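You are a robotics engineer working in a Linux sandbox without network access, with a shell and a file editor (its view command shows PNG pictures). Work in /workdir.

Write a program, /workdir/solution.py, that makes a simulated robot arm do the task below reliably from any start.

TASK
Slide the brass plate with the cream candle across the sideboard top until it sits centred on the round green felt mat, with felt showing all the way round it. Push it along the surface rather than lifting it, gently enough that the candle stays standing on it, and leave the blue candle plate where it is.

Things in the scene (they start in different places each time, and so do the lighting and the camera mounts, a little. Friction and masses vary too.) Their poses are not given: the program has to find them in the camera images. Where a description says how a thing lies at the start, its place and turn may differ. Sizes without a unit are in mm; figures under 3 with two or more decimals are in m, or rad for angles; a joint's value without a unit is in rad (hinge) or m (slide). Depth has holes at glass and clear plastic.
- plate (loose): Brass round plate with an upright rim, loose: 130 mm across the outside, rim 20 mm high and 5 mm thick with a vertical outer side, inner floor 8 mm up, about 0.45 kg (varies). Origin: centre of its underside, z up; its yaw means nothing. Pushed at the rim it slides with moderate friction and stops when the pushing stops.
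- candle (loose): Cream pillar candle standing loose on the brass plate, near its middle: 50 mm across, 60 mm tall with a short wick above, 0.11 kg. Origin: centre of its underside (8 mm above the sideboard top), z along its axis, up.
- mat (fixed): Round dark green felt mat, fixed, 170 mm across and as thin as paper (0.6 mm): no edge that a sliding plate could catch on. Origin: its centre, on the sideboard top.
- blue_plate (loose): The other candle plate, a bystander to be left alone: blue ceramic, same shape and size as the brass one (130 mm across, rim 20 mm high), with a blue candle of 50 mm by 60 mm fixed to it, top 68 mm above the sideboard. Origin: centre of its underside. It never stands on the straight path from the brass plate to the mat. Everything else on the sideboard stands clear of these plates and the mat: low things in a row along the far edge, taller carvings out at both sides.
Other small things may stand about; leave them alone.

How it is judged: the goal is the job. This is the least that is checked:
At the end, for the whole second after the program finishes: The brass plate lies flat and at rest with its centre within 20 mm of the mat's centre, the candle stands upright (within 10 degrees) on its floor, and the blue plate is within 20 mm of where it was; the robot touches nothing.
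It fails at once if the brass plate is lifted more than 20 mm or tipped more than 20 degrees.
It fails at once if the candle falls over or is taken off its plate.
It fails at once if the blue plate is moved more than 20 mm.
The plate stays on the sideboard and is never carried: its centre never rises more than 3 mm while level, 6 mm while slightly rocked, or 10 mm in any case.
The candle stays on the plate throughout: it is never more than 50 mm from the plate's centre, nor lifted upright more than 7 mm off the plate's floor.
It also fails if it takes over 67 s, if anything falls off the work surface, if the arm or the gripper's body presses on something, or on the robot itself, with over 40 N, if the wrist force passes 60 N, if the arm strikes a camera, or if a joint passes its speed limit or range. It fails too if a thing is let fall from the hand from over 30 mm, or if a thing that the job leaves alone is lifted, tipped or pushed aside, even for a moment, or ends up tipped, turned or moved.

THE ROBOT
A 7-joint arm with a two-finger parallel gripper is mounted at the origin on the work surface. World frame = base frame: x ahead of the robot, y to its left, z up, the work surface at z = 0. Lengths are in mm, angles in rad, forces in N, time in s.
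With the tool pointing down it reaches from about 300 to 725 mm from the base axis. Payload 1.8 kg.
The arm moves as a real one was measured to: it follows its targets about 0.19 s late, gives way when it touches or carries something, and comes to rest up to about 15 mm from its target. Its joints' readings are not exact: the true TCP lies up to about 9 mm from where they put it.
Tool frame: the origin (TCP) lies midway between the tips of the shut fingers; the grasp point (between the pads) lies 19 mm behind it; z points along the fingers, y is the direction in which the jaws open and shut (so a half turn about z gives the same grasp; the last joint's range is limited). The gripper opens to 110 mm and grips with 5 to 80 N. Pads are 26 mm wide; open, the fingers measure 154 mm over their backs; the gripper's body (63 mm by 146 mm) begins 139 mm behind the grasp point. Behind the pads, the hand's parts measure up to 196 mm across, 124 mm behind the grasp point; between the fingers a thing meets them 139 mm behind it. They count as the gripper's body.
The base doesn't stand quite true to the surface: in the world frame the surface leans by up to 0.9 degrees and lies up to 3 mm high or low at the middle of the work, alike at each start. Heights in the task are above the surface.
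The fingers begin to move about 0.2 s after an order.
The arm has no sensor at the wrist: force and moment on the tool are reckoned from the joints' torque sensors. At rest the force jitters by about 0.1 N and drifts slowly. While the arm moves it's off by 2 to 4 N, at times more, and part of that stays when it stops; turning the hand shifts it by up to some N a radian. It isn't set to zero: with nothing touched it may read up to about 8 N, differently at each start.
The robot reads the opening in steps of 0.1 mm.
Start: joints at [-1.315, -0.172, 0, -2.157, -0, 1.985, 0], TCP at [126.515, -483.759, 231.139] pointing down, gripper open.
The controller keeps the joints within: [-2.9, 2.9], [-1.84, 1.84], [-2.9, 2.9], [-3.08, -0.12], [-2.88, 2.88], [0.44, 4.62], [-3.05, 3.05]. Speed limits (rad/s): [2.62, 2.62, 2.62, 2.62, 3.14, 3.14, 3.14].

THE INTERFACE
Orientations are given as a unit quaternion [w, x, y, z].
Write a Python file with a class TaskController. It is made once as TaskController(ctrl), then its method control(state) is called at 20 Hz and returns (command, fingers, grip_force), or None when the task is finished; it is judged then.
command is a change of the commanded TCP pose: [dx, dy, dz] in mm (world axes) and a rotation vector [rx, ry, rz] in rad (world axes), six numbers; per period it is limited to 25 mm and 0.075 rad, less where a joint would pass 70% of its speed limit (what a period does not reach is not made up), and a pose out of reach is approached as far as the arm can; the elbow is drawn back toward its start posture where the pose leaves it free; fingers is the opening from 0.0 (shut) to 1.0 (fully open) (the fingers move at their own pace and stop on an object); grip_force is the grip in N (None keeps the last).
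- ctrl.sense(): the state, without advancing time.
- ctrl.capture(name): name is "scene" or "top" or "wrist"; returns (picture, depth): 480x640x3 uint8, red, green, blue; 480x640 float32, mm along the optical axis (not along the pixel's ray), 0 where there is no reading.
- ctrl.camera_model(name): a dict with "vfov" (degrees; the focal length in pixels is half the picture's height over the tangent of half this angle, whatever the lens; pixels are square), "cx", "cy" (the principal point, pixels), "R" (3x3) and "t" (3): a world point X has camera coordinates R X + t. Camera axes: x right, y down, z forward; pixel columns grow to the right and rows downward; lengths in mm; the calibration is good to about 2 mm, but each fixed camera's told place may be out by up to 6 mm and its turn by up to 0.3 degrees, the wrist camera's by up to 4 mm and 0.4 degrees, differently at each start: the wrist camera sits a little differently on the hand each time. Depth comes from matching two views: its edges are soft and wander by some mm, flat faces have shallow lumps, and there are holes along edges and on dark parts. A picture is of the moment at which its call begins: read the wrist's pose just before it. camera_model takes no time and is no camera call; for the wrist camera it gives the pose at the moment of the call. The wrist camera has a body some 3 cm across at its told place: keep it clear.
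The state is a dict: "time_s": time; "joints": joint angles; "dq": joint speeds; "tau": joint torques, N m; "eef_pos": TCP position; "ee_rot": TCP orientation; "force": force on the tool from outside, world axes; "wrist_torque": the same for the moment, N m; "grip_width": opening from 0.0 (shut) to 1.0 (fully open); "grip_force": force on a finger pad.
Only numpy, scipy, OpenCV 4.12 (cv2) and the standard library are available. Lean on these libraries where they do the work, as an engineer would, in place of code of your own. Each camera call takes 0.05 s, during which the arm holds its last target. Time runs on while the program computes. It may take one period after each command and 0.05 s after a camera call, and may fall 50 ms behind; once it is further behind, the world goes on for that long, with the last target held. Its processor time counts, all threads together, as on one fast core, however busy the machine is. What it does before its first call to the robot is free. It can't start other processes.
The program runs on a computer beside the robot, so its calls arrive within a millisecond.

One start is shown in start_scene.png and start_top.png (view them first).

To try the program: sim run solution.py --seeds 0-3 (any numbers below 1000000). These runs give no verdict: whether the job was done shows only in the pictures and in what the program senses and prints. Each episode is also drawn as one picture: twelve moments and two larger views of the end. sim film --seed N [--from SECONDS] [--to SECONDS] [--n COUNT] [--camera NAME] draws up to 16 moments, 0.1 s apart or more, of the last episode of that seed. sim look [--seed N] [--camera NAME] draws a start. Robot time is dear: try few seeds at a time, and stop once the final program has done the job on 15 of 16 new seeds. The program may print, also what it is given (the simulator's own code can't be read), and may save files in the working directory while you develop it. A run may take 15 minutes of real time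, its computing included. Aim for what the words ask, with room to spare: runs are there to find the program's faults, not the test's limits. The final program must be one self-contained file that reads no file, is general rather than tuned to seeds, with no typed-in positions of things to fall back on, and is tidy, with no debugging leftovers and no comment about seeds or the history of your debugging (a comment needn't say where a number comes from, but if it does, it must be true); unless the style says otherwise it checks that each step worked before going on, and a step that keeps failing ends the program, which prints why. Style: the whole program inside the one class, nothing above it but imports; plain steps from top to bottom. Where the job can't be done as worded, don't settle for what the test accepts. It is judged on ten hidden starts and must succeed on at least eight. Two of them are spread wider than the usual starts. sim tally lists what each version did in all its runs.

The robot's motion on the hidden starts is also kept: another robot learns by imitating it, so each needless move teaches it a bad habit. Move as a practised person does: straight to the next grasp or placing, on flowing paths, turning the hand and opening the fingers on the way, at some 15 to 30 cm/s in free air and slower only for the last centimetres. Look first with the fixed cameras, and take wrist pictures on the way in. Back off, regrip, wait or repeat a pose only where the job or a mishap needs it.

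View /workdir/start_scene.png

View /workdir/start_top.png

```bash
cd /workdir; ls -la; sim --help; sim run --help; sim look --help; python3 -c "import cv2,scipy,numpy;print(cv2.__version__,scipy.__version__,numpy.__version__)"; nproc
```

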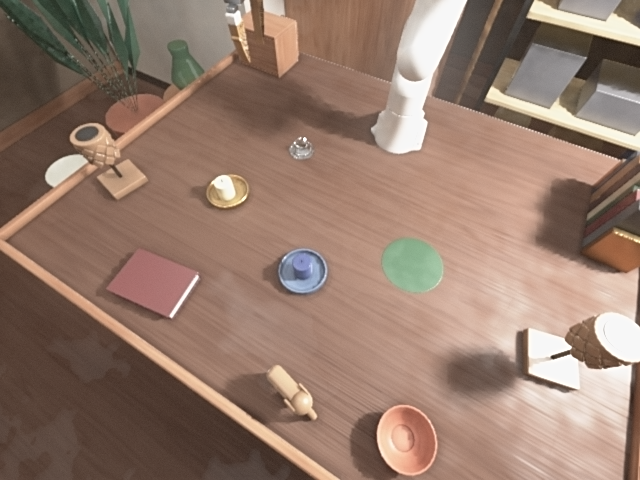

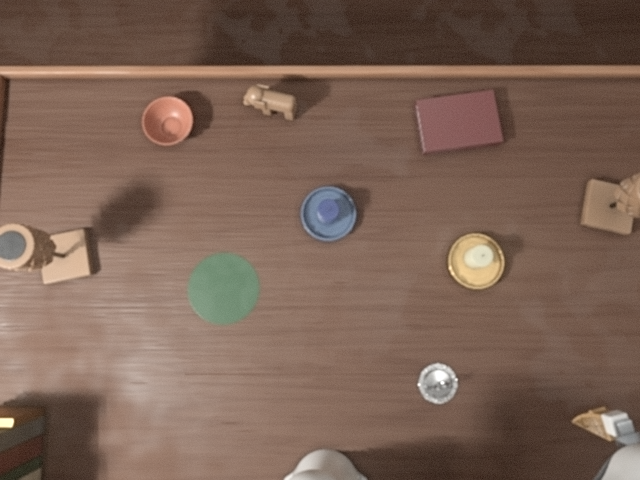

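```text
total 816
drwxr-xr-x  3 agent agent   4096 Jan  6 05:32 .
drwxr-xr-x 23 root  root    4096 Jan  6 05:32 ..
drwxr-xr-x  2 agent agent   4096 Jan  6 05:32 pics
-rw-r--r--  1 agent agent 416380 Jan  1  1970 start_scene.png
-rw-r--r--  1 agent agent 402619 Jan  1  1970 start_top.png
usage: sim [-h] {run,look,film,tally} ...

positional arguments:
  {run,look,film,tally}

options:
  -h, --help            show this help message and exit
usage: sim run [-h] [--seeds SEEDS] [--film] program

positional arguments:
  program

options:
  -h, --help     show this help message and exit
  --seeds SEEDS
  --film
usage: sim look [-h] [--seed SEED] [--camera CAMERA]

options:
  -h, --help       show this help message and exit
  --seed SEED
  --camera CAMERA
4.12.0 1.16.1 2.3.5
4
```

```bash
cd /workdir; for s in 1 2 3 4 5 6 7 8 9 10 11 12; do sim look --seed $s --camera top; done; sim look --seed 1 --camera wrist; ls pics
```

```text
picture: /workdir/pics/look_1.png
picture: /workdir/pics/look_2.png
picture: /workdir/pics/look_3.png
picture: /workdir/pics/look_4.png
picture: /workdir/pics/look_5.png
picture: /workdir/pics/look_6.png
picture: /workdir/pics/look_7.png
picture: /workdir/pics/look_8.png
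picture: /workdir/pics/look_9.png
picture: /workdir/pics/look_10.png
picture: /workdir/pics/look_11.png
picture: /workdir/pics/look_12.png
picture: /workdir/pics/look_13.png
look_1.png
look_10.png
look_11.png
look_12.png
look_13.png
look_2.png
look_3.png
look_4.png
look_5.png
look_6.png
look_7.png
look_8.png
look_9.png
```

```bash
cd /workdir; python3 -c "
import cv2,numpy as np
im=[cv2.imread(f'pics/look_{i}.png') for i in range(1,13)]
print(im[0].shape)
im=[cv2.resize(i,(480,360),interpolation=cv2.INTER_AREA) for i in im]
cv2.imwrite('pics/m.png',np.vstack([np.hstack(im[i*4:i*4+4]) for i in range(3)]))"
```

View /workdir/pics/m.png

View /workdir/pics/look_13.png

```text
(480, 640, 3)
```

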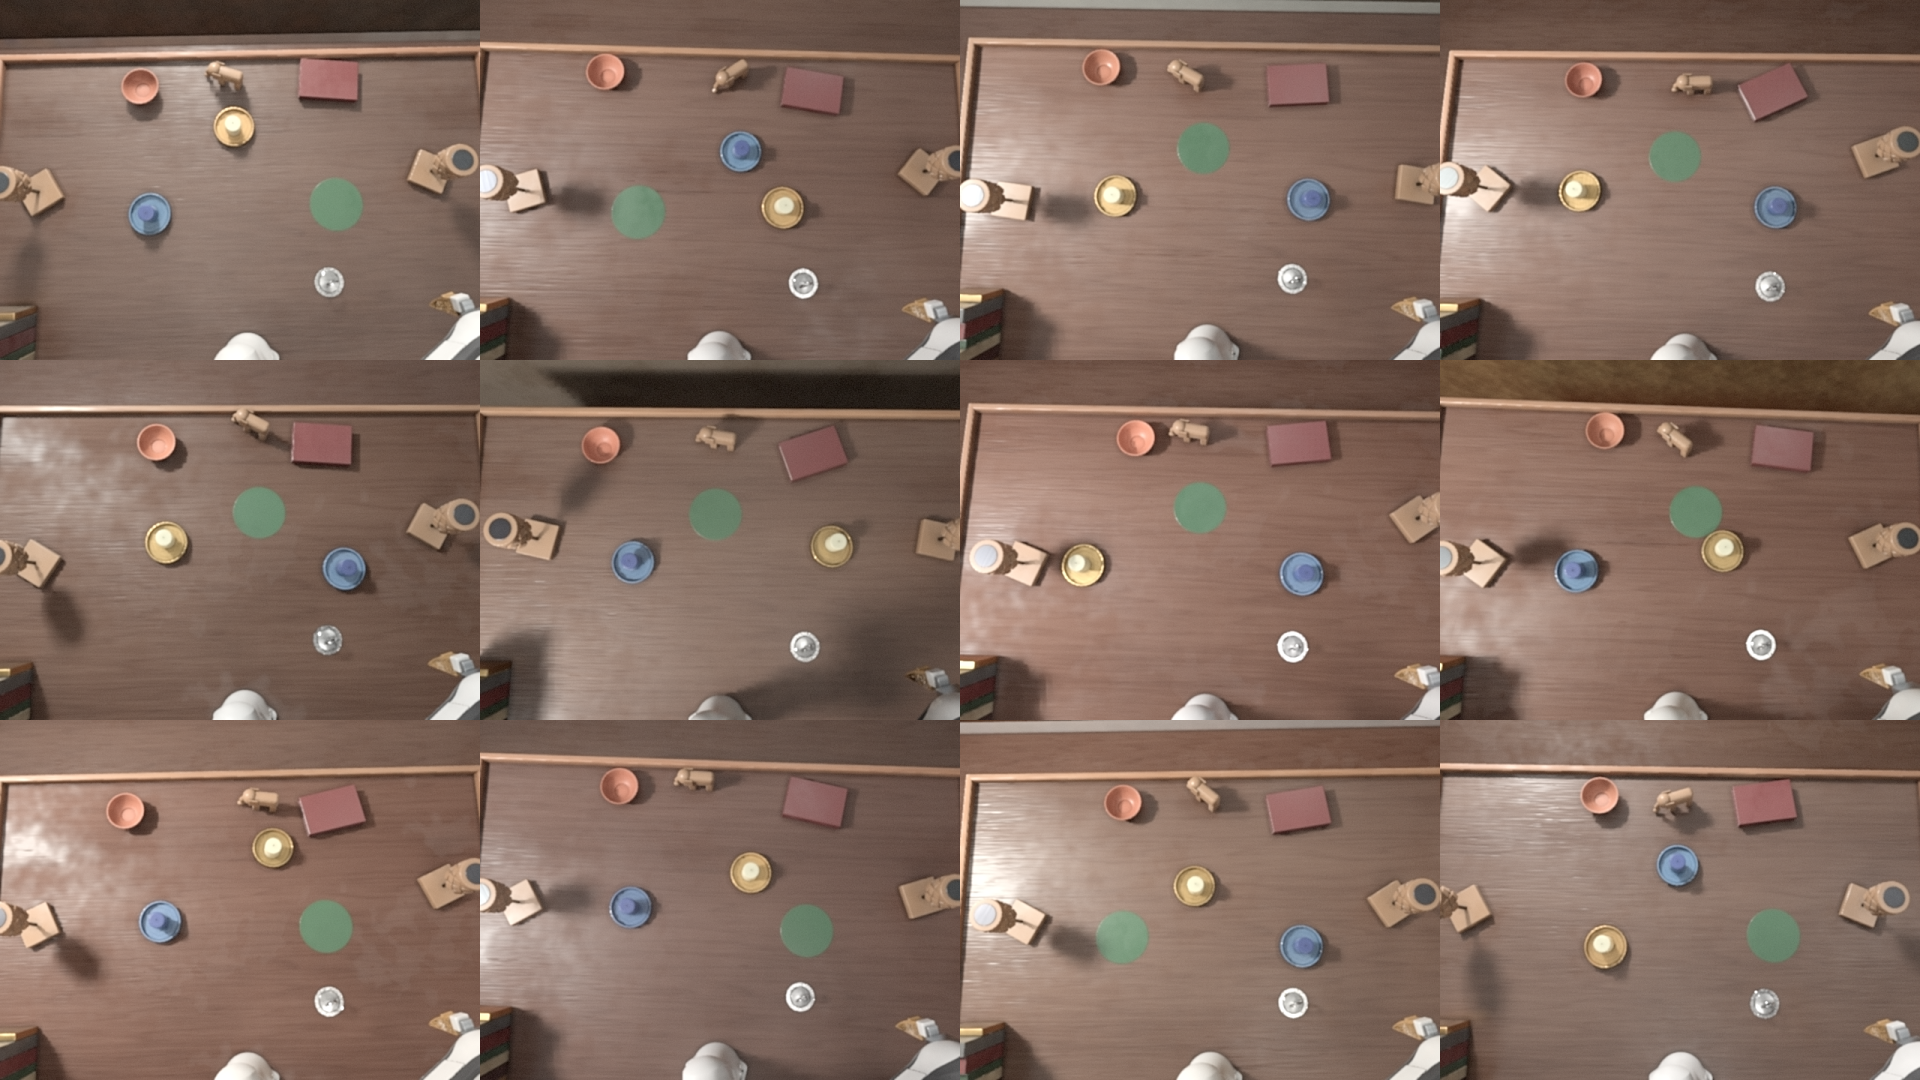

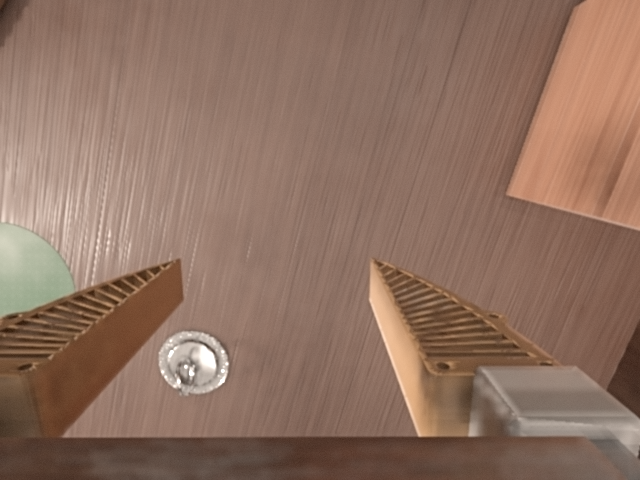

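```bash
cd /workdir; mkdir -p data; cat > grab.py <<'E'
import numpy as np, pickle, os, time
class TaskController:
    def __init__(s, ctrl):
        s.c=ctrl
    def control(s, st):
        d={'st':st}
        for n in ('top','scene','wrist'):
            m=s.c.camera_model(n); p,z=s.c.capture(n); d[n]=(p,z,m)
        k=len(os.listdir('/workdir/data'))
        pickle.dump(d,open(f'/workdir/data/g{k}.pkl','wb'))
        print(k)
        if k==0:
            print(st)
            for n in ('top','scene','wrist'): print(d[n][2])
        return None
E
for s in 1 7 9 8 0 6; do sim run grab.py --seeds $s; done; ls data
```

```text
seed 1: ran (1.45 s)
  peaks (forces smoothed over 0.04 s; joint_speed as a share of its limit): {'wrist_N': 0.13, 'joint_speed': 0.0}
  printed:
    0
    {'time_s': 0.0, 'joints': array([-1.31499026e+00, -1.72570871e-01,  2.28980782e-04, -2.15582899e+00,
            3.19001070e-06,  1.98528924e+00, -5.18378843e-06]), 'dq': array([-0.00229312,  0.00029308,  0.00267067,  0.00243531,  0.00177543,
            0.00169437,  0.00080163]), 'tau': array([ 3.61688236e-01, -2.75145675e+01,  2.19151589e-01,  2.48202155e+01,
            8.26706705e-01,  2.32389256e+00,  6.73940448e-03]), 'eef_pos': array([ 126.76763574, -484.27056409,  232.00109047]), 'ee_rot': array([ 6.34962421e-04,  7.91595250e-01, -6.11044948e-01,  7.92788536e-04]), 'force': array([-0.07972894, -3.46727708, -1.05760677]), 'wrist_torque': array([-0.00254879, -0.00758726,  0.00373018]), 'grip_force': 0.0, 'grip_width': 0.9995294117647058}
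    {'vfov': 51.502677670425875, 'cx': 324.1972458751262, 'cy': 241.7677776631646, 'R': array([[-0.01995766, -0.99972427, -0.01237257],
           [-0.98802353,  0.02161491, -0.15278189],
           [ 0.15300719,  0.00917522, -0.98818248]]), 't': array([  20.89903022,  526.40743584, 1122.57559947])}
    {'vfov': 74.0, 'cx': 321.7239105519374, 'cy': 238.84629181172565, 'R': array([[-0.41960252,  0.9076173 ,  0.01282821],
           [ 0.7939351 ,  0.37382312, -0.47950322],
           [-0.4400009 , -0.19101599, -0.87744635]]), 't': array([ 198.7148929 , -406.600354  , 1098.31833826])}
    {'vfov': 62.78156435045349, 'cx': 316.81912830751145, 'cy': 237.90808315475553, 'R': array([[-9.67219449e-01, -2.53941424e-01, -5.38660752e-04],
           [-2.48139236e-01,  9.44664783e-01,  2.14558539e-01],
           [-5.39764472e-02,  2.07658855e-01, -9.76710982e-01]]), 't': array([-21.31446462, 462.42318029, 566.57305681])}
1 run
seed 7: ran (1.45 s)
  peaks (forces smoothed over 0.04 s; joint_speed as a share of its limit): {'wrist_N': 0.13, 'joint_speed': 0.0}
  printed:
    1
1 run
seed 9: ran (1.45 s)
  peaks (forces smoothed over 0.04 s; joint_speed as a share of its limit): {'wrist_N': 0.13, 'joint_speed': 0.0}
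  printed:
    2
1 run
seed 8: ran (1.45 s)
  peaks (forces smoothed over 0.04 s; joint_speed as a share of its limit): {'wrist_N': 0.13, 'joint_speed': 0.0}
  printed:
    3
1 run
seed 0: ran (1.45 s)
  peaks (forces smoothed over 0.04 s; joint_speed as a share of its limit): {'wrist_N': 0.13, 'joint_speed': 0.0}
  printed:
    4
1 run
seed 6: ran (1.45 s)
  peaks (forces smoothed over 0.04 s; joint_speed as a share of its limit): {'wrist_N': 0.13, 'joint_speed': 0.0}
  printed:
    5
1 run
g0.pkl
g1.pkl
g2.pkl
g3.pkl
g4.pkl
g5.pkl
```

```bash
cd /workdir; cat > u.py <<'E'
import numpy as np,cv2,pickle
from scipy.spatial.transform import Rotation as Ro
np.set_printoptions(precision=2,suppress=True,linewidth=150)
def cloud(z,m):
    f=240/np.tan(np.radians(m['vfov'])/2); v,u=np.mgrid[:480,:640]
    P=np.dstack([(u-m['cx'])/f*z,(v-m['cy'])/f*z,z]); return (P-m['t'])@m['R']
def L(k): return pickle.load(open(f'data/g{k}.pkl','rb'))
E
cat > a.py <<'E'
from u import *
rows=[]
for k in (0,1,2):
    d=L(k); r=[]
    for n in ('top','scene','wrist'):
        p,z,m=d[n]; X=cloud(z,m)
        h=np.clip((X[...,2]+15)/(100 if n!='wrist' else 400),0,1); c=cv2.applyColorMap((h*255).astype('uint8'),cv2.COLORMAP_TURBO); c[z==0]=0
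        r.append(c)
        if k==0: print(n,-m['R'].T@m['t'])
    rows.append(np.hstack(r))
cv2.imwrite('pics/m.png',np.vstack(rows))
d=L(0);st=d['st'];q=st['ee_rot'];R=Ro.from_quat([*q[1:],q[0]]).as_matrix();print(R)
p,z,m=d['wrist'];print('cam in tool',R.T@(-m['R'].T@m['t']-st['eef_pos']), R.T@m['R'].T)
T=(cloud(z,m)-st['eef_pos'])@R; T=T[(z>0)&(z<400)]
for z0 in range(-160,20,10):
    for sg in (1,-1):
        s=T[(T[:,2]>z0)&(T[:,2]<=z0+10)&(T[:,1]*sg>0)]
        if len(s)>5: print(z0,sg,len(s),np.percentile(s[:,0],[2,98]),np.percentile(s[:,1],[2,98]))
for k in (0,1):
    p,z,m=L(k)['top'];X=cloud(z,m)
    msk=((X[...,2]>14)&(z>0)).astype('uint8');n,lab,stt,_=cv2.connectedComponentsWithStats(msk)
    for i in range(1,n):
        if stt[i,4]>50: s=X[lab==i];print(stt[i,4],s.min(0),s.max(0))
    print()
E
python3 a.py
```

View /workdir/pics/m.png

```text
top [ 348.76   -0.78 1189.99]
scene [889.46 181.44 766.2 ]
wrist [ 124.71 -559.9   454.15]
[[ 0.25 -0.97  0.  ]
 [-0.97 -0.25 -0.  ]
 [ 0.    0.   -1.  ]]
cam in tool [  73.1    21.15 -222.  ] [[ 0.   -0.98 -0.22]
 [ 1.    0.   -0.  ]
 [ 0.   -0.22  0.98]]
-160 1 1128 [10.29 21.97] [ 8.29 86.84]
-160 -1 160 [14.51 21.97] [-40.64  -2.24]
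-150 1 4766 [ 8.5  15.24] [63.79 92.82]
-150 -1 60 [ 6.07 13.76] [-49.42  -4.78]
-140 1 3699 [ 2.15 15.37] [63.76 92.59]
-140 -1 57 [-1.9   5.65] [-60.81  -0.21]
-130 1 5462 [-5.55 14.98] [52.39 91.35]
-130 -1 3236 [-6.86 12.8 ] [-68.24 -57.18]
-120 1 2794 [-9.09 13.52] [52.1  90.61]
-120 -1 2647 [-11.39  12.95] [-74.19 -57.16]
-110 1 2135 [-10.13  13.19] [52.06 89.69]
-110 -1 2397 [-12.55  12.92] [-81.39 -57.26]
-100 1 1827 [-11.04  13.39] [52.13 87.99]
-100 -1 2222 [-11.95  12.79] [-89.24 -57.44]
-90 1 1472 [-10.52  13.33] [52.18 91.22]
-90 -1 2045 [-11.73  12.78] [-94.32 -57.37]
-80 1 1101 [-12.89  13.17] [52.05 94.99]
-80 -1 1547 [-11.92  12.7 ] [-90.94 -57.34]
-70 1 915 [-16.21  13.14] [51.94 88.89]
-70 -1 1234 [-13.54  12.84] [-87.33 -57.47]
-60 1 638 [-14.41  13.2 ] [51.82 98.69]
-60 -1 957 [-12.45  12.63] [-87.4  -57.48]
-50 1 550 [-17.15  13.09] [51.69 90.19]
-50 -1 821 [-16.44  12.64] [-92.31 -57.42]
-40 1 419 [-20.78  13.01] [51.82 95.78]
-40 -1 651 [-14.89  12.91] [-82.88 -57.54]
-30 1 304 [-17.78  12.97] [51.65 78.08]
-30 -1 529 [-21.42  12.5 ] [-84.36 -57.32]
-20 1 213 [-50.47  12.74] [51.6  88.66]
-20 -1 426 [-20.35  12.39] [-84.08 -57.31]
-10 1 87 [-69.85  12.5 ] [ 51.72 129.54]
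-10 -1 178 [-22.16  11.92] [-96.14 -57.66]
0 1 30 [-102.97   10.48] [ 53.15 180.45]
0 -1 21 [-27.37   9.61] [-98.4  -60.02]
10 1 13 [-86.26   6.42] [ 54.07 112.29]
10 -1 27 [-56.36   4.56] [-103.31  -64.11]
4444 [ 732.34 -598.77   14.  ] [979.66 824.93  44.36]
81 [ 952.15 -770.29   14.02] [ 967.53 -691.66   21.47]
3873 [ 793.14 -379.11   14.02] [ 942.34 -176.79   34.01]
1052 [840.33   1.06  14.07] [940.29 131.11  95.53]
1638 [793.61 278.41  14.01] [925.52 413.91  52.17]
116 [714.85  15.64  14.03] [778.37  99.9   23.38]
483 [682.72  11.81  14.02] [750.11  70.5   74.56]
3302 [ 483.16 -724.88   14.01] [ 623.42 -520.18  191.99]
3737 [434.44 580.42  14.01] [603.6  792.92 233.3 ]
1365 [370.19 241.77  14.  ] [498.54 372.83  78.57]
77 [ 198.93 -273.25   14.46] [ 218.64 -231.82   32.75]
4001 [  85.97 -605.63   14.49] [ 227.67 -256.22  644.45]
3529 [  6.73 639.44  14.02] [172.14 758.32 189.39]
712 [ -2.51 -74.6   14.02] [ 68.11  71.31 172.  ]
964 [  0.75 -20.77  15.3 ] [125.07 110.08 378.81]

5973 [ 529.43 -741.31   14.01] [980.81 822.52  38.98]
1093 [851.47   8.47  14.  ] [943.45 142.58  96.6 ]
1329 [806.8  191.09  14.01] [930.97 318.51  48.72]
4109 [ 785.07 -385.02   14.03] [ 938.73 -182.64   37.18]
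2336 [ 549.98 -708.26   14.01] [ 699.52 -573.93  193.21]
4138 [377.64 505.6   14.01] [523.11 754.7  228.9 ]
970 [381.8  326.49  14.03] [511.59 459.08  74.97]
574 [ 411.1  -329.94   14.1 ] [ 468.9  -262.55   70.76]
83 [ 203.97 -285.64   14.06] [ 223.42 -242.9    36.04]
3857 [-19.81 628.78  14.  ] [164.4  747.25 177.71]
1256 [ 125.48 -597.87   16.94] [ 223.88 -420.17  447.02]
1317 [  80.51 -622.2    17.49] [ 224.81 -292.82  623.98]
1581 [ -0.77 -80.91  14.15] [125.67 101.19 374.75]
```

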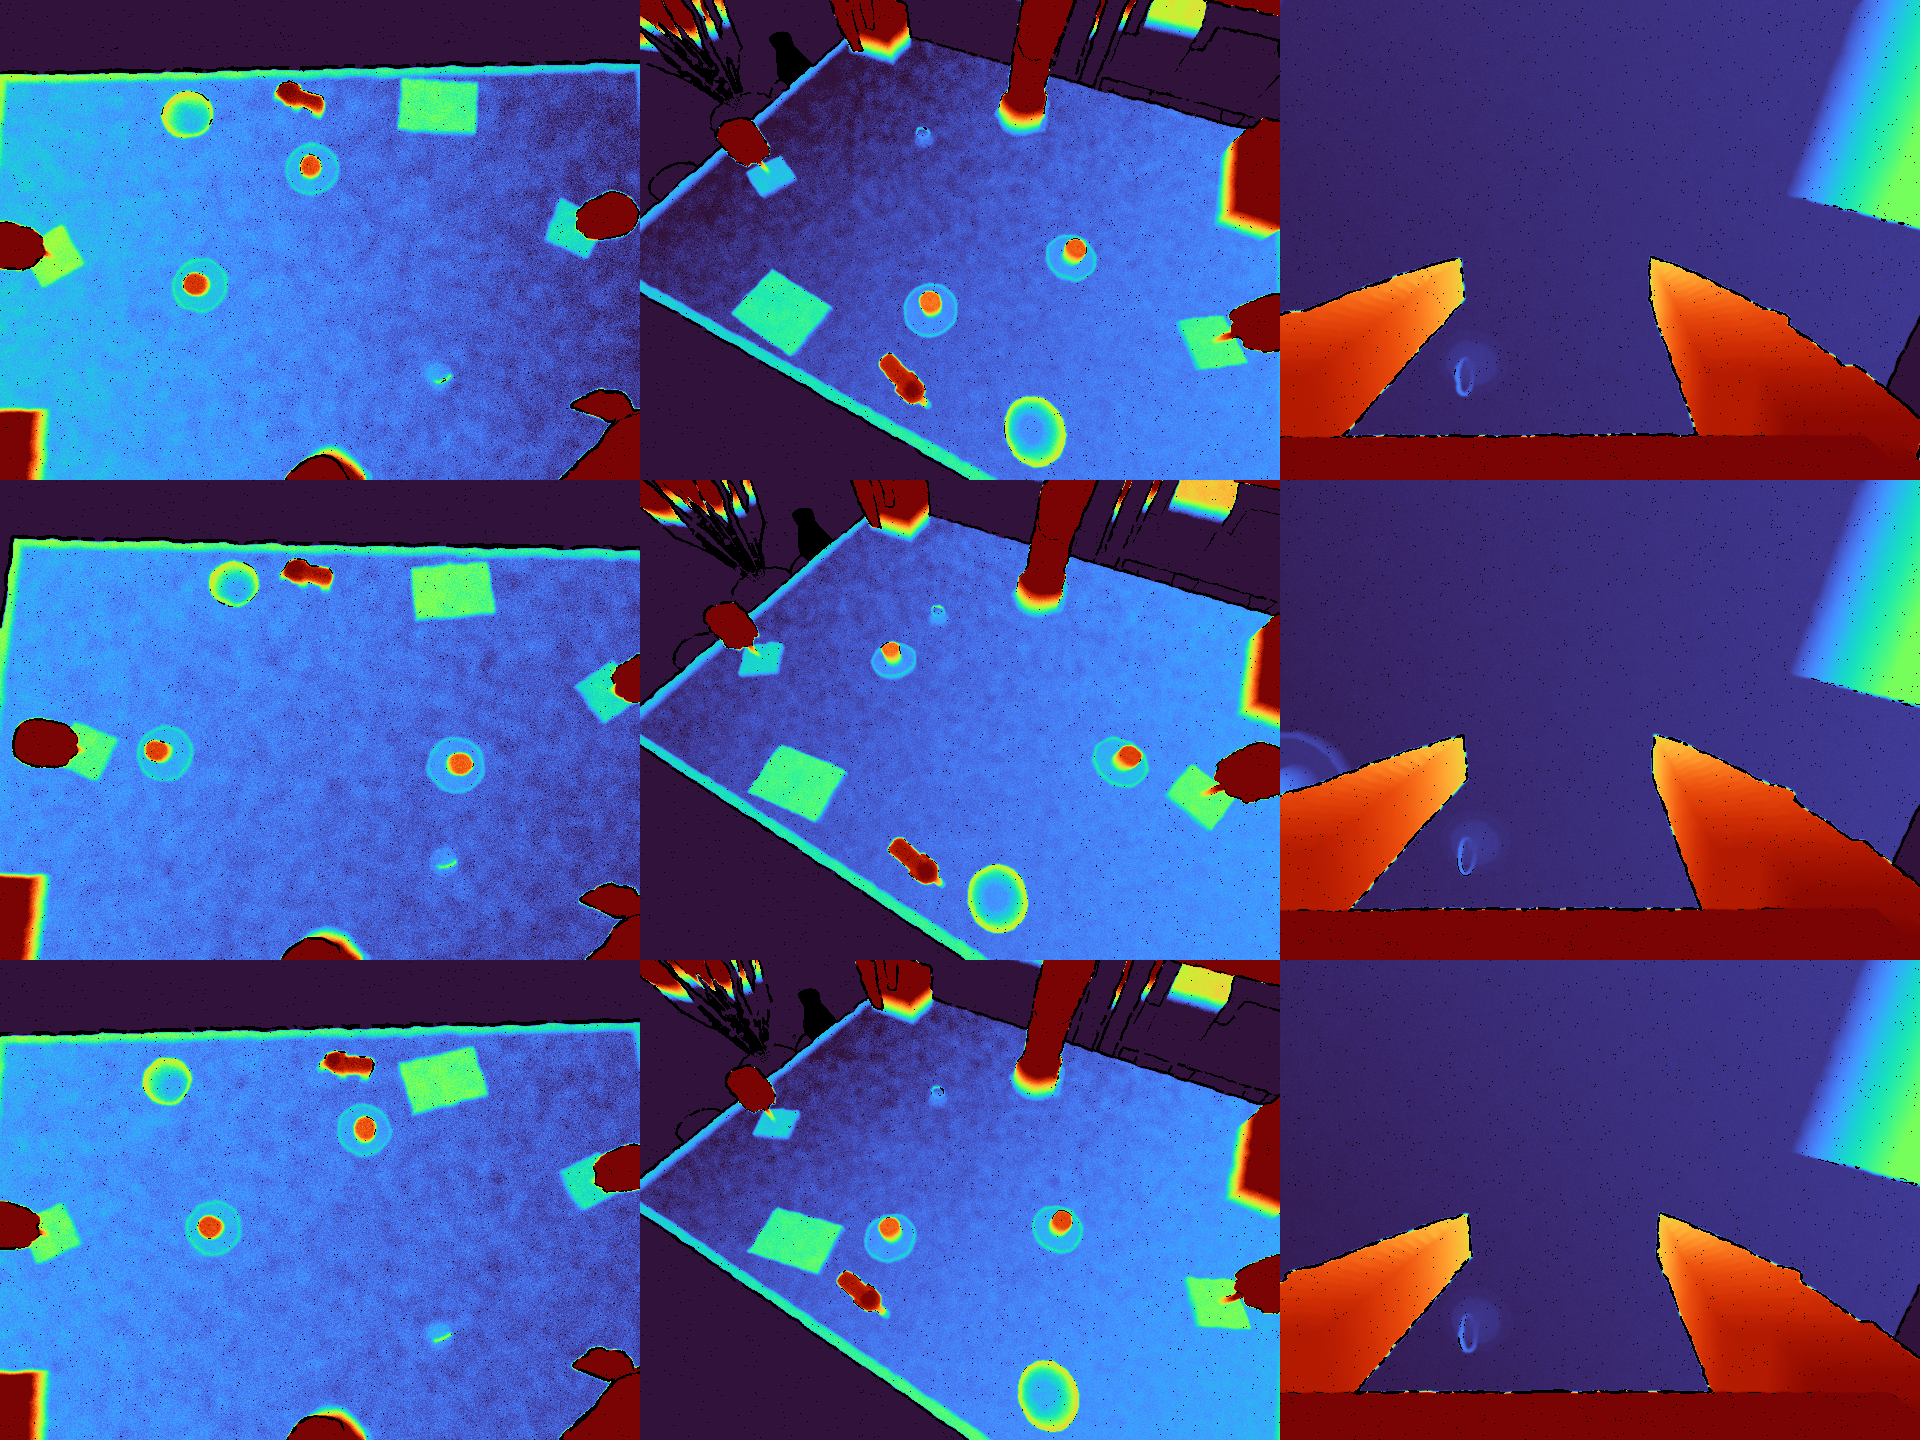

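```bash
cd /workdir; cat > solution.py <<'E'
import cv2
import numpy as np
from scipy.optimize import least_squares
from scipy.spatial.transform import Rotation


class TaskController:
    """Slides the brass candle plate onto the felt mat.

    The half-open fingers stand behind the rim and touch it at two points, so
    the round plate centres itself between them. The wrist camera rides ahead
    of the fingers, above the plate, and watches both plate and mat.
    Lengths are in mm, angles in rad, times in s.
    """

    PLATE_R, RIM_MID_R, RIM_H, MAT_R = 65.0, 62.5, 20.0, 85.0
    MAX_OPENING, OPENING, PAD_HALF = 110.0, 70.0, 13.0
    TIP_H = 8.0             # fingertips above the surface while pushing
    LANDING_GAP = 12.0      # fingers come down this far short of the rim
    HOVER_H = 130.0         # travel height, well above the candles
    INNER_REACH, EASY_REACH = 380.0, 725.0
    WRIST_LENGTH = 330.0    # wrist centre to fingertips, roughly
    MAX_LEAN, MAX_TWIST = 0.26, 2.85
    AIR_SPEED, TURN_SPEED, PUSH_SPEED = 270.0, 1.3, 110.0
    PERIOD, LAG, GAIN = 0.05, 0.19, 0.12
    ROOM, LEAST_ROOM = 18.0, 4.0    # wanted and least clearance to other things
    CENTRED = 8.0
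    TRIES = 3

    class Stop(Exception):
        """A step failed; the message says why."""

    def __init__(self, ctrl):
        self.ctrl = ctrl
        self.steps = self.run()

    def control(self, state):
        self.state = state
        try:
            command = next(self.steps, None)
        except self.Stop as reason:
            print(f"Stopped: {reason}")
            return None
        if command is None:
            return None
        return command, self.OPENING / self.MAX_OPENING, 40.0

    # ------------------------------------------------------------- the job

    def run(self):
        self.survey()
        self.start_servo()
        for _ in range(self.TRIES):
            self.plan_route()
            trouble = yield from self.come_down_behind_plate()
            if not trouble:
                trouble = yield from self.push()
            yield from self.withdraw()
            miss = self.inspect()
            if miss <= self.CENTRED:
                print(f"Done: the plate is {miss:.1f} mm from the mat's centre.")
                return
            trouble = trouble or f"the plate is {miss:.1f} mm off centre"
            print(f"Not there yet: {trouble}.")
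        raise self.Stop(f"after {self.TRIES} tries, {trouble}.")

    def survey(self):
        """Find the surface, plate, mat and all other things with a fixed camera."""
        for camera in ("top", "scene", "top"):
            view = self.look(camera, stride=1)
            plate, mat = self.find_plate(view), self.find_mat(view)
            if plate is not None and mat is not None:
                break
        else:
            raise self.Stop("the fixed cameras don't show both the brass plate and the mat.")
        self.plate, self.mat, self.surface = plate, mat, view["surface"]

        xy, height = view["xy"], view["height"]
        raised = ((height > 7) & (height < 300)).astype(np.uint8)
        raised = cv2.morphologyEx(raised, cv2.MORPH_OPEN, np.ones((3, 3), np.uint8)) > 0
        raised &= self.norm(xy - plate) > self.PLATE_R + 12
        raised &= self.norm(xy - self.state["eef_pos"][:2]) > 130
        points = np.column_stack([xy[raised], height[raised]])
        points = points[np.argsort(-points[:, 2])]
        _, highest = np.unique(np.round(points[:, :2] / 5) @ [1000, 1], return_index=True)
        self.obstacles = points[highest]

    def plan_route(self):
        """Take the straightest route on which plate and hand clear everything."""
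        best = None
        for bend in np.radians([0, 10, -10, 20, -20, 30, -30, 45, -45, 60, -60]):
            self.set_route(bend)
            room = self.route_clearance()
            if best is None or room > best[0] + 1:
                best = room, bend
            if room >= self.ROOM:
                break
        if best[0] < self.LEAST_ROOM:
            raise self.Stop("there is no clear route for the hand and the plate.")
        self.set_route(best[1])

    def come_down_behind_plate(self):
        """Fly to the plate and sink behind its rim, aiming with the wrist camera."""
        start, start_yaw, start_lean = self.pos.copy(), self.yaw, self.lean
        landing, yaw = self.hand_pose(-self.LANDING_GAP)
        start_h = start[2] - self.surface_z(start)
        hover_h = max(self.HOVER_H, self.tallest_between(start[:2], landing[:2]) + 45)

        # Bow the flight outward if the straight line runs too near the base.
        line = np.linspace(start[:2], landing[:2], 41)
        nearest = line[np.argmin(self.norm(line))]
        bow = nearest * max(0.0, self.INNER_REACH / self.norm(nearest) - 1)

        ramp, sink_time = 0.7, 1.5
        length = self.norm(landing[:2] - start[:2]) + self.norm(bow) / 2
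        fly_time = ramp + max(length / self.AIR_SPEED, abs(yaw - start_yaw) / self.TURN_SPEED, ramp)
        sink_from = fly_time - 0.6
        looks = [fly_time + wait for wait in (-0.1, 0.2, 0.5)]
        aim, sightings, began = landing.copy(), 0, self.now()
        while (t := self.now() - began) < sink_from + sink_time:
            if looks and t >= looks[0]:
                looks.pop(0)
                sightings += self.sight_plate_before_push()
                if len(looks) == 1 and not sightings:
                    return "the wrist camera doesn't see the plate"
                t = self.now() - began
            aim += 0.3 * (self.hand_pose(-self.LANDING_GAP)[0] - aim)
            flown = self.ease(t, fly_time, ramp)
            sunk = self.ease(t - sink_from, sink_time, sink_time / 2)
            pos = start + flown * (aim - start) + np.append(4 * flown * (1 - flown) * bow, 0)
            pos[2] += (1 - flown) * (1 - sunk) * 0 + flown * (1 - sunk) * hover_h
            yield self.servo(pos, start_yaw + flown * (yaw - start_yaw),
                             start_lean + flown * (self.push_lean - start_lean))
            if t < fly_time:
                free_force = self.state["force"][2]
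            elif self.state["force"][2] - free_force > 12:
                return "the fingers met something on the way down"

        for _ in range(30):
            if self.norm(self.state["eef_pos"] - self.pos) < 5:
                return None
            yield self.servo(self.pos, self.yaw, self.lean)
        return "the hand doesn't reach its place behind the plate"

    def push(self):
        """Slide the plate along the route in one smooth stroke."""
        ramp = 1.0
        stroke = self.LANDING_GAP + self.route_length()
        duration = ramp + max(stroke / self.PUSH_SPEED, ramp)
        free_force = self.state["force"].copy()
        seen_mat, seen_seat, seen_surface = self.mat.copy(), self.seat.copy(), self.surface.copy()
        began, next_look, lost = self.now(), 0.8, 0
        while (t := self.now() - began) < duration + 0.3:
            if next_look <= t < duration - 0.3:
                next_look = t + 0.4
                view = self.look("wrist")
                nominal = view["tcp"] + self.turned(self.seat, view["yaw"])
                plate = self.fit_rim(view, nominal)
                lost = 0 if plate is not None and self.norm(plate - nominal) < 20 else lost + 1
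                if lost >= 2:
                    return "the plate left the fingers"
                if not lost:
                    seen_seat = self.turned(plate - view["tcp"], -view["yaw"])
                mat = self.fit_mat(view, self.mat)
                seen_mat = seen_mat if mat is None else mat
                seen_surface = self.surface_through(view, view["tcp"])
                t = self.now() - began
            self.mat += 0.2 * (seen_mat - self.mat)
            self.seat += 0.15 * (seen_seat - self.seat)
            self.surface += 0.15 * (seen_surface - self.surface)
            done = self.ease(t, duration, ramp)
            along = done * (self.LANDING_GAP + self.route_length()) - self.LANDING_GAP
            yield self.servo(*self.hand_pose(along), self.push_lean)
            if self.norm(self.state["force"] - free_force) > 22:
                return "the push met too much resistance"
        return None

    def withdraw(self):
        """Ease back off the rim and rise, in one curve."""
        start = self.pos.copy()
        back = np.append(self.turned([-self.LANDING_GAP, 0], self.yaw), 0)
        rise = np.array([0, 0, max(0.0, self.surface_z(start) + self.HOVER_H - 20 - start[2])])
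        began = self.now()
        while (t := self.now() - began) < 1.35:
            pos = start + self.ease(t, 0.5, 0.25) * back + self.ease(t - 0.25, 0.9, 0.4) * rise
            yield self.servo(pos, self.yaw, self.lean)

    def inspect(self):
        """Check the candle; return the plate's distance from the mat's centre."""
        for camera in ("wrist", "top", "scene"):
            view = self.look(camera, stride=2 if camera == "wrist" else 1)
            plate = self.find_plate(view)
            if plate is not None:
                break
        else:
            raise self.Stop("no camera shows the brass plate with its candle standing.")
        mat = self.fit_mat(view, self.mat)
        self.plate, self.mat = plate, self.mat if mat is None else mat
        return self.norm(self.plate - self.mat)

    # ----------------------------------------------------------- the route

    def set_route(self, bend):
        """Set the route's bend, the hand's lean and the plate's seat in the hand."""
        self.bend, self.push_lean = bend, 0.0
        self.seat = np.array([np.sqrt(self.PLATE_R ** 2 - self.OPENING ** 2 / 4) + self.PAD_HALF, 0])

        # Far out, lean the hand about the jaws' axis to bring the wrist nearer the base.
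        landing, yaw = self.hand_pose(-self.LANDING_GAP)
        inward = -np.cos(yaw - np.arctan2(landing[1], landing[0]))
        excess = self.norm(landing[:2]) - self.EASY_REACH
        if excess > 0 and inward > 0.2:
            self.push_lean = min(excess / (inward * self.WRIST_LENGTH), self.MAX_LEAN)
            self.seat[0] += (self.RIM_H - self.TIP_H) * np.tan(self.push_lean)

    def route_length(self):
        return self.norm(self.mat - self.plate) / np.sinc(self.bend / np.pi)

    def route_point(self, along):
        """Plate centre and heading on the route: a circular arc, straight if unbent."""
        chord = self.mat - self.plate
        setting_out = np.arctan2(chord[1], chord[0]) + self.bend
        swing = 2 * self.bend * max(along, 0.0) / self.route_length()
        step = along * np.sinc(swing / (2 * np.pi))
        return self.plate + self.turned([step, 0], setting_out - swing / 2), setting_out - swing

    def hand_pose(self, along):
        """TCP position and yaw that seat the plate at this distance along the route."""
        centre, heading = self.route_point(along)
        xy = centre - self.turned(self.seat, heading)
        bearing = np.arctan2(xy[1], xy[0])
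        twist = (heading - bearing + np.pi) % (2 * np.pi) - np.pi
        yaw = bearing + np.clip(twist, -self.MAX_TWIST, self.MAX_TWIST)
        xy = centre - self.turned(self.seat, yaw)
        z = self.surface_z(xy) + self.TIP_H + self.PAD_HALF * np.sin(self.push_lean)
        return np.append(xy, z), yaw

    def route_clearance(self):
        """Least horizontal gap between other things and the plate or hand on the route."""
        jaw = self.OPENING / 2
        # Outline of the hand: lowest height, then the spans ahead and sideways.
        parts = [(0, -13, 13, jaw, jaw + 15), (30, -13, 13, jaw, jaw + 22),
                 (60, -16, 16, jaw, jaw + 43), (135, -32, 32, 0, 98), (170, 0, 100, 0, 45)]
        room = np.inf
        for along in np.linspace(-self.LANDING_GAP, self.route_length(), 25):
            pos, yaw = self.hand_pose(along)
            near = self.obstacles[self.norm(self.obstacles[:, :2] - pos[:2]) < 220]
            if along > 15:
                gaps = self.norm(near[:, :2] - self.route_point(along)[0]) - self.PLATE_R
                room = min(room, gaps.min(initial=np.inf))
            ahead, aside = self.turned((near[:, :2] - pos[:2]).T, -yaw)
            for low, rear, front, inner, outer in parts:
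                shift = low * np.tan(self.push_lean)
                dx = np.maximum(rear + shift - ahead, ahead - front - shift)
                dy = np.maximum(inner - np.abs(aside), np.abs(aside) - outer)
                gaps = np.hypot(dx.clip(0), dy.clip(0))[near[:, 2] > low - 5]
                room = min(room, gaps.min(initial=np.inf))
        return room

    def tallest_between(self, a, b):
        line = np.linspace(a, b, 20)
        near = self.norm(self.obstacles[:, None, :2] - line).min(axis=1) < 100
        return self.obstacles[near, 2].max(initial=0.0)

    def surface_z(self, xy):
        return self.surface @ [xy[0], xy[1], 1]

    # -------------------------------------------------------------- seeing

    def look(self, camera, stride=2):
        """Take a picture; give each pixel's place and its height above the surface."""
        state, model = self.ctrl.sense(), self.ctrl.camera_model(camera)
        picture, depth = self.ctrl.capture(camera)
        self.state = self.ctrl.sense()
        focal = depth.shape[0] / 2 / np.tan(np.radians(model["vfov"]) / 2)
        v, u = np.mgrid[:depth.shape[0]:stride, :depth.shape[1]:stride]
        picture, depth = picture[::stride, ::stride].copy(), depth[::stride, ::stride].copy()
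        depth = np.where(depth > 0, depth, cv2.medianBlur(depth, 3))
        rays = np.dstack([(u - model["cx"]) / focal, (v - model["cy"]) / focal, np.ones(u.shape)])
        rays, eye = rays @ model["R"], -model["R"].T @ model["t"]
        points = eye + rays * depth[..., None]

        sample = points[::4, ::4][depth[::4, ::4] > 0]
        sample = sample[np.abs(sample[:, 2]) < 30]
        if len(sample) < 200:
            raise self.Stop(f"the {camera} camera doesn't show the sideboard top.")
        basis = np.column_stack([sample[:, :2], np.ones(len(sample))])
        surface = np.array([0, 0, np.median(sample[:, 2])])
        for band in (12, 6, 4, 3, 2):
            flat = np.abs(sample[:, 2] - basis @ surface) < band
            surface = np.linalg.lstsq(basis[flat], sample[flat, 2], rcond=None)[0]
        height = points[..., 2] - points[..., :2] @ surface[:2] - surface[2]
        height[depth <= 0] = np.nan

        forward = Rotation.from_quat(state["ee_rot"], scalar_first=True).as_matrix()[:, 0]
        return {"lab": cv2.cvtColor(picture, cv2.COLOR_RGB2LAB).astype(np.int16) - 128,
                "xy": points[..., :2], "height": height, "surface": surface,
                "tcp": state["eef_pos"][:2], "yaw": np.arctan2(forward[1], forward[0])}

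    def find_plate(self, view):
        """Centre of the plate that carries a standing candle and is yellow, or None."""
        xy, height = view["xy"], view["height"]
        count, labels, stats, _ = cv2.connectedComponentsWithStats(
            ((height > 55) & (height < 90)).astype(np.uint8))
        best, best_yellow = None, 8
        for label in range(1, count):
            if stats[label, cv2.CC_STAT_AREA] < 80:
                continue
            blob = labels == label
            middle, radius = cv2.minEnclosingCircle(xy[blob].astype(np.float32))
            if not (17 < radius < 38 and 60 < np.median(height[blob]) < 76):
                continue
            centre = self.fit_rim(view, np.array(middle))
            if centre is None:
                continue
            yellow = np.median(view["lab"][self.norm(xy - centre) < self.PLATE_R, 2])
            if yellow > best_yellow:
                best, best_yellow = centre, yellow
        return best

    def fit_rim(self, view, guess):
        """Centre of the plate's rim near the guess, or None."""
        on_rim = (view["height"] > 11) & (view["height"] < 26)
        points, height = view["xy"][on_rim], view["height"][on_rim]
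        ahead, aside = self.turned((points - view["tcp"]).T, -view["yaw"])
        fingers = (np.abs(ahead) < 22) & (np.abs(np.abs(aside) - self.OPENING / 2 - 10) < 20)
        near = (self.norm(points - guess) < 100) & ~fingers
        points, height = points[near], height[near]
        if len(points) < 40:
            return None
        top = height > np.percentile(height, 75) - 4
        return self.fit_circle(points[top], self.RIM_MID_R, guess, least_arc=0.45)

    def felt(self, view):
        lab = view["lab"]
        green = (lab[..., 1] < -4) & (lab[..., 2] > -8) & (np.abs(view["height"]) < 6)
        return cv2.morphologyEx(green.astype(np.uint8), cv2.MORPH_CLOSE, np.ones((3, 3), np.uint8))

    def find_mat(self, view):
        """Centre of the largest flat green patch if it fits the mat, or None."""
        count, labels, stats, _ = cv2.connectedComponentsWithStats(self.felt(view))
        if count < 2:
            return None
        patch = labels == 1 + np.argmax(stats[1:, cv2.CC_STAT_AREA])
        middle, _ = cv2.minEnclosingCircle(view["xy"][patch].astype(np.float32))
        return self.fit_mat(view, np.array(middle))

    def fit_mat(self, view, guess):
        """Centre of the mat near the guess, from where felt meets bare wood, or None."""
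        edge = cv2.morphologyEx(self.felt(view), cv2.MORPH_GRADIENT, np.ones((3, 3), np.uint8)) > 0
        level = (np.abs(view["height"]) < 5).astype(np.uint8)
        edge &= cv2.erode(level, np.ones((5, 5), np.uint8)) > 0
        points = view["xy"][edge]
        points = points[np.abs(self.norm(points - guess) - self.MAT_R) < 30]
        return self.fit_circle(points, self.MAT_R, guess, least_arc=0.2)

    def fit_circle(self, points, radius, guess, least_arc):
        """Robust centre of a circle of known radius, if enough of its arc shows."""
        if len(points) < 30:
            return None
        points = points[::max(1, len(points) // 400)]
        centre = guess
        for scale in (8.0, 2.0):
            centre = least_squares(lambda c: self.norm(points - c) - radius, centre,
                                   loss="cauchy", f_scale=scale, max_nfev=15).x
        spokes = points[np.abs(self.norm(points - centre) - radius) < 4] - centre
        sectors = np.unique(np.floor(np.degrees(np.arctan2(spokes[:, 1], spokes[:, 0])) / 10))
        return centre if len(sectors) >= 36 * least_arc else None

    def sight_plate_before_push(self):
        """Carry the survey over to where the wrist camera sees the plate."""
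        view = self.look("wrist")
        plate = self.fit_rim(view, self.plate)
        if plate is None:
            return False
        shift = plate - self.plate
        self.plate, self.mat = plate, self.mat + shift
        self.obstacles[:, :2] += shift
        self.surface = self.surface_through(view, view["tcp"])
        return True

    def surface_through(self, view, xy):
        """The surveyed surface, raised or lowered to match this view at xy."""
        return self.surface + [0, 0, view["surface"] @ [xy[0], xy[1], 1] - self.surface_z(xy)]

    # -------------------------------------------------------------- moving

    def start_servo(self):
        forward = Rotation.from_quat(self.state["ee_rot"], scalar_first=True).as_matrix()[:, 0]
        self.pos = np.array(self.state["eef_pos"], float)
        self.yaw, self.lean = np.arctan2(forward[1], forward[0]), 0.0
        self.trail = [[self.now(), *self.pos, self.yaw, self.lean]]

    def servo(self, pos, yaw, lean):
        """Command for the next pose, plus a share of the error against the lagged path."""
        trail = np.array(self.trail[-12:])
        due = [np.interp(self.now() - self.LAG, trail[:, 0], column) for column in trail.T[1:]]
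        actual = Rotation.from_quat(self.state["ee_rot"], scalar_first=True)
        move = pos - self.pos + self.GAIN * (due[:3] - self.state["eef_pos"])
        turn = (self.attitude(yaw, lean) * self.attitude(self.yaw, self.lean).inv()).as_rotvec()
        turn += self.GAIN / 2 * (self.attitude(*due[3:]) * actual.inv()).as_rotvec()
        self.pos, self.yaw, self.lean = np.array(pos), yaw, lean
        self.trail.append([self.now(), *pos, yaw, lean])
        return np.concatenate([move, turn])

    def now(self):
        return self.state["time_s"]

    @staticmethod
    def attitude(yaw, lean):
        """Fingers down, wrist camera toward yaw, hand leaning that way by lean."""
        return Rotation.from_euler("ZYX", [yaw, lean, np.pi])

    @staticmethod
    def ease(t, duration, ramp):
        """Progress from 0 to 1 at a steady speed with cosine ramps at both ends."""
        def covered(s):
            s = max(s, 0.0)
            return s - ramp / 2 if s > ramp else (s - ramp / np.pi * np.sin(np.pi * s / ramp)) / 2
        return (covered(t) - covered(t - duration + ramp)) / (duration - ramp)

    @staticmethod
    def turned(vector, angle):
        c, s = np.cos(angle), np.sin(angle)
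        return np.array([[c, -s], [s, c]]) @ vector

    @staticmethod
    def norm(vectors):
        return np.linalg.norm(vectors, axis=-1)
E
sed -i 's/pos\[2\] += (1 - flown) \* (1 - sunk) \* 0 + flown/pos[2] += flown/; /start_h = start/d' solution.py
cat > off.py <<'E'
from u import *
import time
from solution import TaskController as T
class C:
    def __init__(s,d): s.d=d
    def sense(s): return s.d['st']
    def camera_model(s,n): return s.d[n][2]
    def capture(s,n): return s.d[n][:2]
for k in range(6):
    d=L(k);t=T(C(d));t.state=d['st']
    for n in('top','scene'):
        v=t.look(n,1);print(k,n,t.find_plate(v),t.find_mat(v),v['surface']*[1000,1000,1])
    t0=time.time();t.survey();t1=time.time();t.plan_route();print('  ',len(t.obstacles),np.degrees(t.bend),t.route_clearance(),t.push_lean,t.hand_pose(-12),t1-t0,time.time()-t1, t.tallest_between(d['st']['eef_pos'][:2],t.hand_pose(-12)[0][:2]))
    t0=time.time();v=t.look('wrist');print('  ',v['surface']*[1000,1000,1],v['surface']@[*v['tcp'],1],t.surface_z(v['tcp']),time.time()-t0)
E
OMP_NUM_THREADS=1 python3 off.py
```

```text
0 top [711.7   37.18] [ 454.11 -285.24] [-1.1  13.62  0.69]
0 scene [717.72  28.72] [ 459.32 -294.88] [ 1.65 11.43 -6.52]
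   5313 0.0 27.02182431485992 0.18078676155503268 (array([762.86, 101.22,  11.56]), np.float64(-2.24487819611113)) 0.06908988952636719 0.011966228485107422 83.51072316932225
   [-15.13  -6.79  -1.52] -0.14897075665837778 -6.048085721340166 0.003367185592651367
1 top [445.06 391.83] [643.45  33.64] [ 4.63  7.73 -3.5 ]
1 scene [444.08 395.84] [640.23  37.01] [-2.62  9.38 -0.73]
   5391 -20.0 19.370288564278745 0.0 (array([432.61, 470.62,  10.14]), np.float64(-1.4140580301806005)) 0.0576629638671875 0.03583407402038574 226.01829473569208
   [-18.89  -5.37  -0.34] -0.13180814206098543 -6.6552519699809825 0.0036263465881347656
2 top [718.82 -98.25] [ 457.63 -259.64] [ 1.56  8.18 -1.29]
2 scene [707.14 -97.33] [ 447.49 -259.95] [ 2.28 12.59 -3.78]
   5180 -10.0 19.282158052949924 0.24044404341214376 (array([795.67, -67.65,  10.49]), np.float64(-2.7626543547447033)) 0.05764937400817871 0.026320457458496094 92.69059480307695
   [-16.19 -13.38  -5.34] -0.9139591584252456 -5.056467412128325 0.003485441207885742
3 top [ 505.26 -136.59] [632.23 -50.35] [ 0.69  8.52 -0.76]
3 scene [ 507.07 -137.09] [634.99 -49.51] [ 3.32  4.62 -5.67]
   5099 0.0 inf 0.0 (array([ 439.28, -181.41,    6.  ]), np.float64(0.5966629279377429)) 0.0634756088256836 0.01041102409362793 42.13093186733495
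   [-19.93  -8.47  -1.96] -0.3894915720520207 -4.797825225061864 0.003579854965209961
4 top [604.9   27.93] [ 424.78 -253.78] [ 0.29  9.85 -2.99]
4 scene [594.16  26.54] [ 414.79 -255.05] [-3.84 12.18  5.81]
   5087 0.0 114.59208187713077 0.0 (array([647.87,  95.13,   6.14]), np.float64(-2.139663633185805)) 0.062317609786987305 0.01136159896850586 44.04358036973818
   [-11.13  -6.15  -1.38] 0.18372332384371592 -7.721412576814334 0.00394439697265625
5 top [ 527.49 -347.99] [628.89  20.29] [ 1.67  4.18 -3.71]
5 scene [ 531.09 -344.22] [633.8   23.73] [2.6  8.6  1.56]
   5184 0.0 105.76047876023483 0.0 (array([ 506.31, -424.9 ,    3.35]), np.float64(1.3021272769639478)) 0.0610964298248291 0.01137685775756836 0.0
   [-14.69  -6.44   2.39] 3.644850888127697 -5.526406928817285 0.003966331481933594
```

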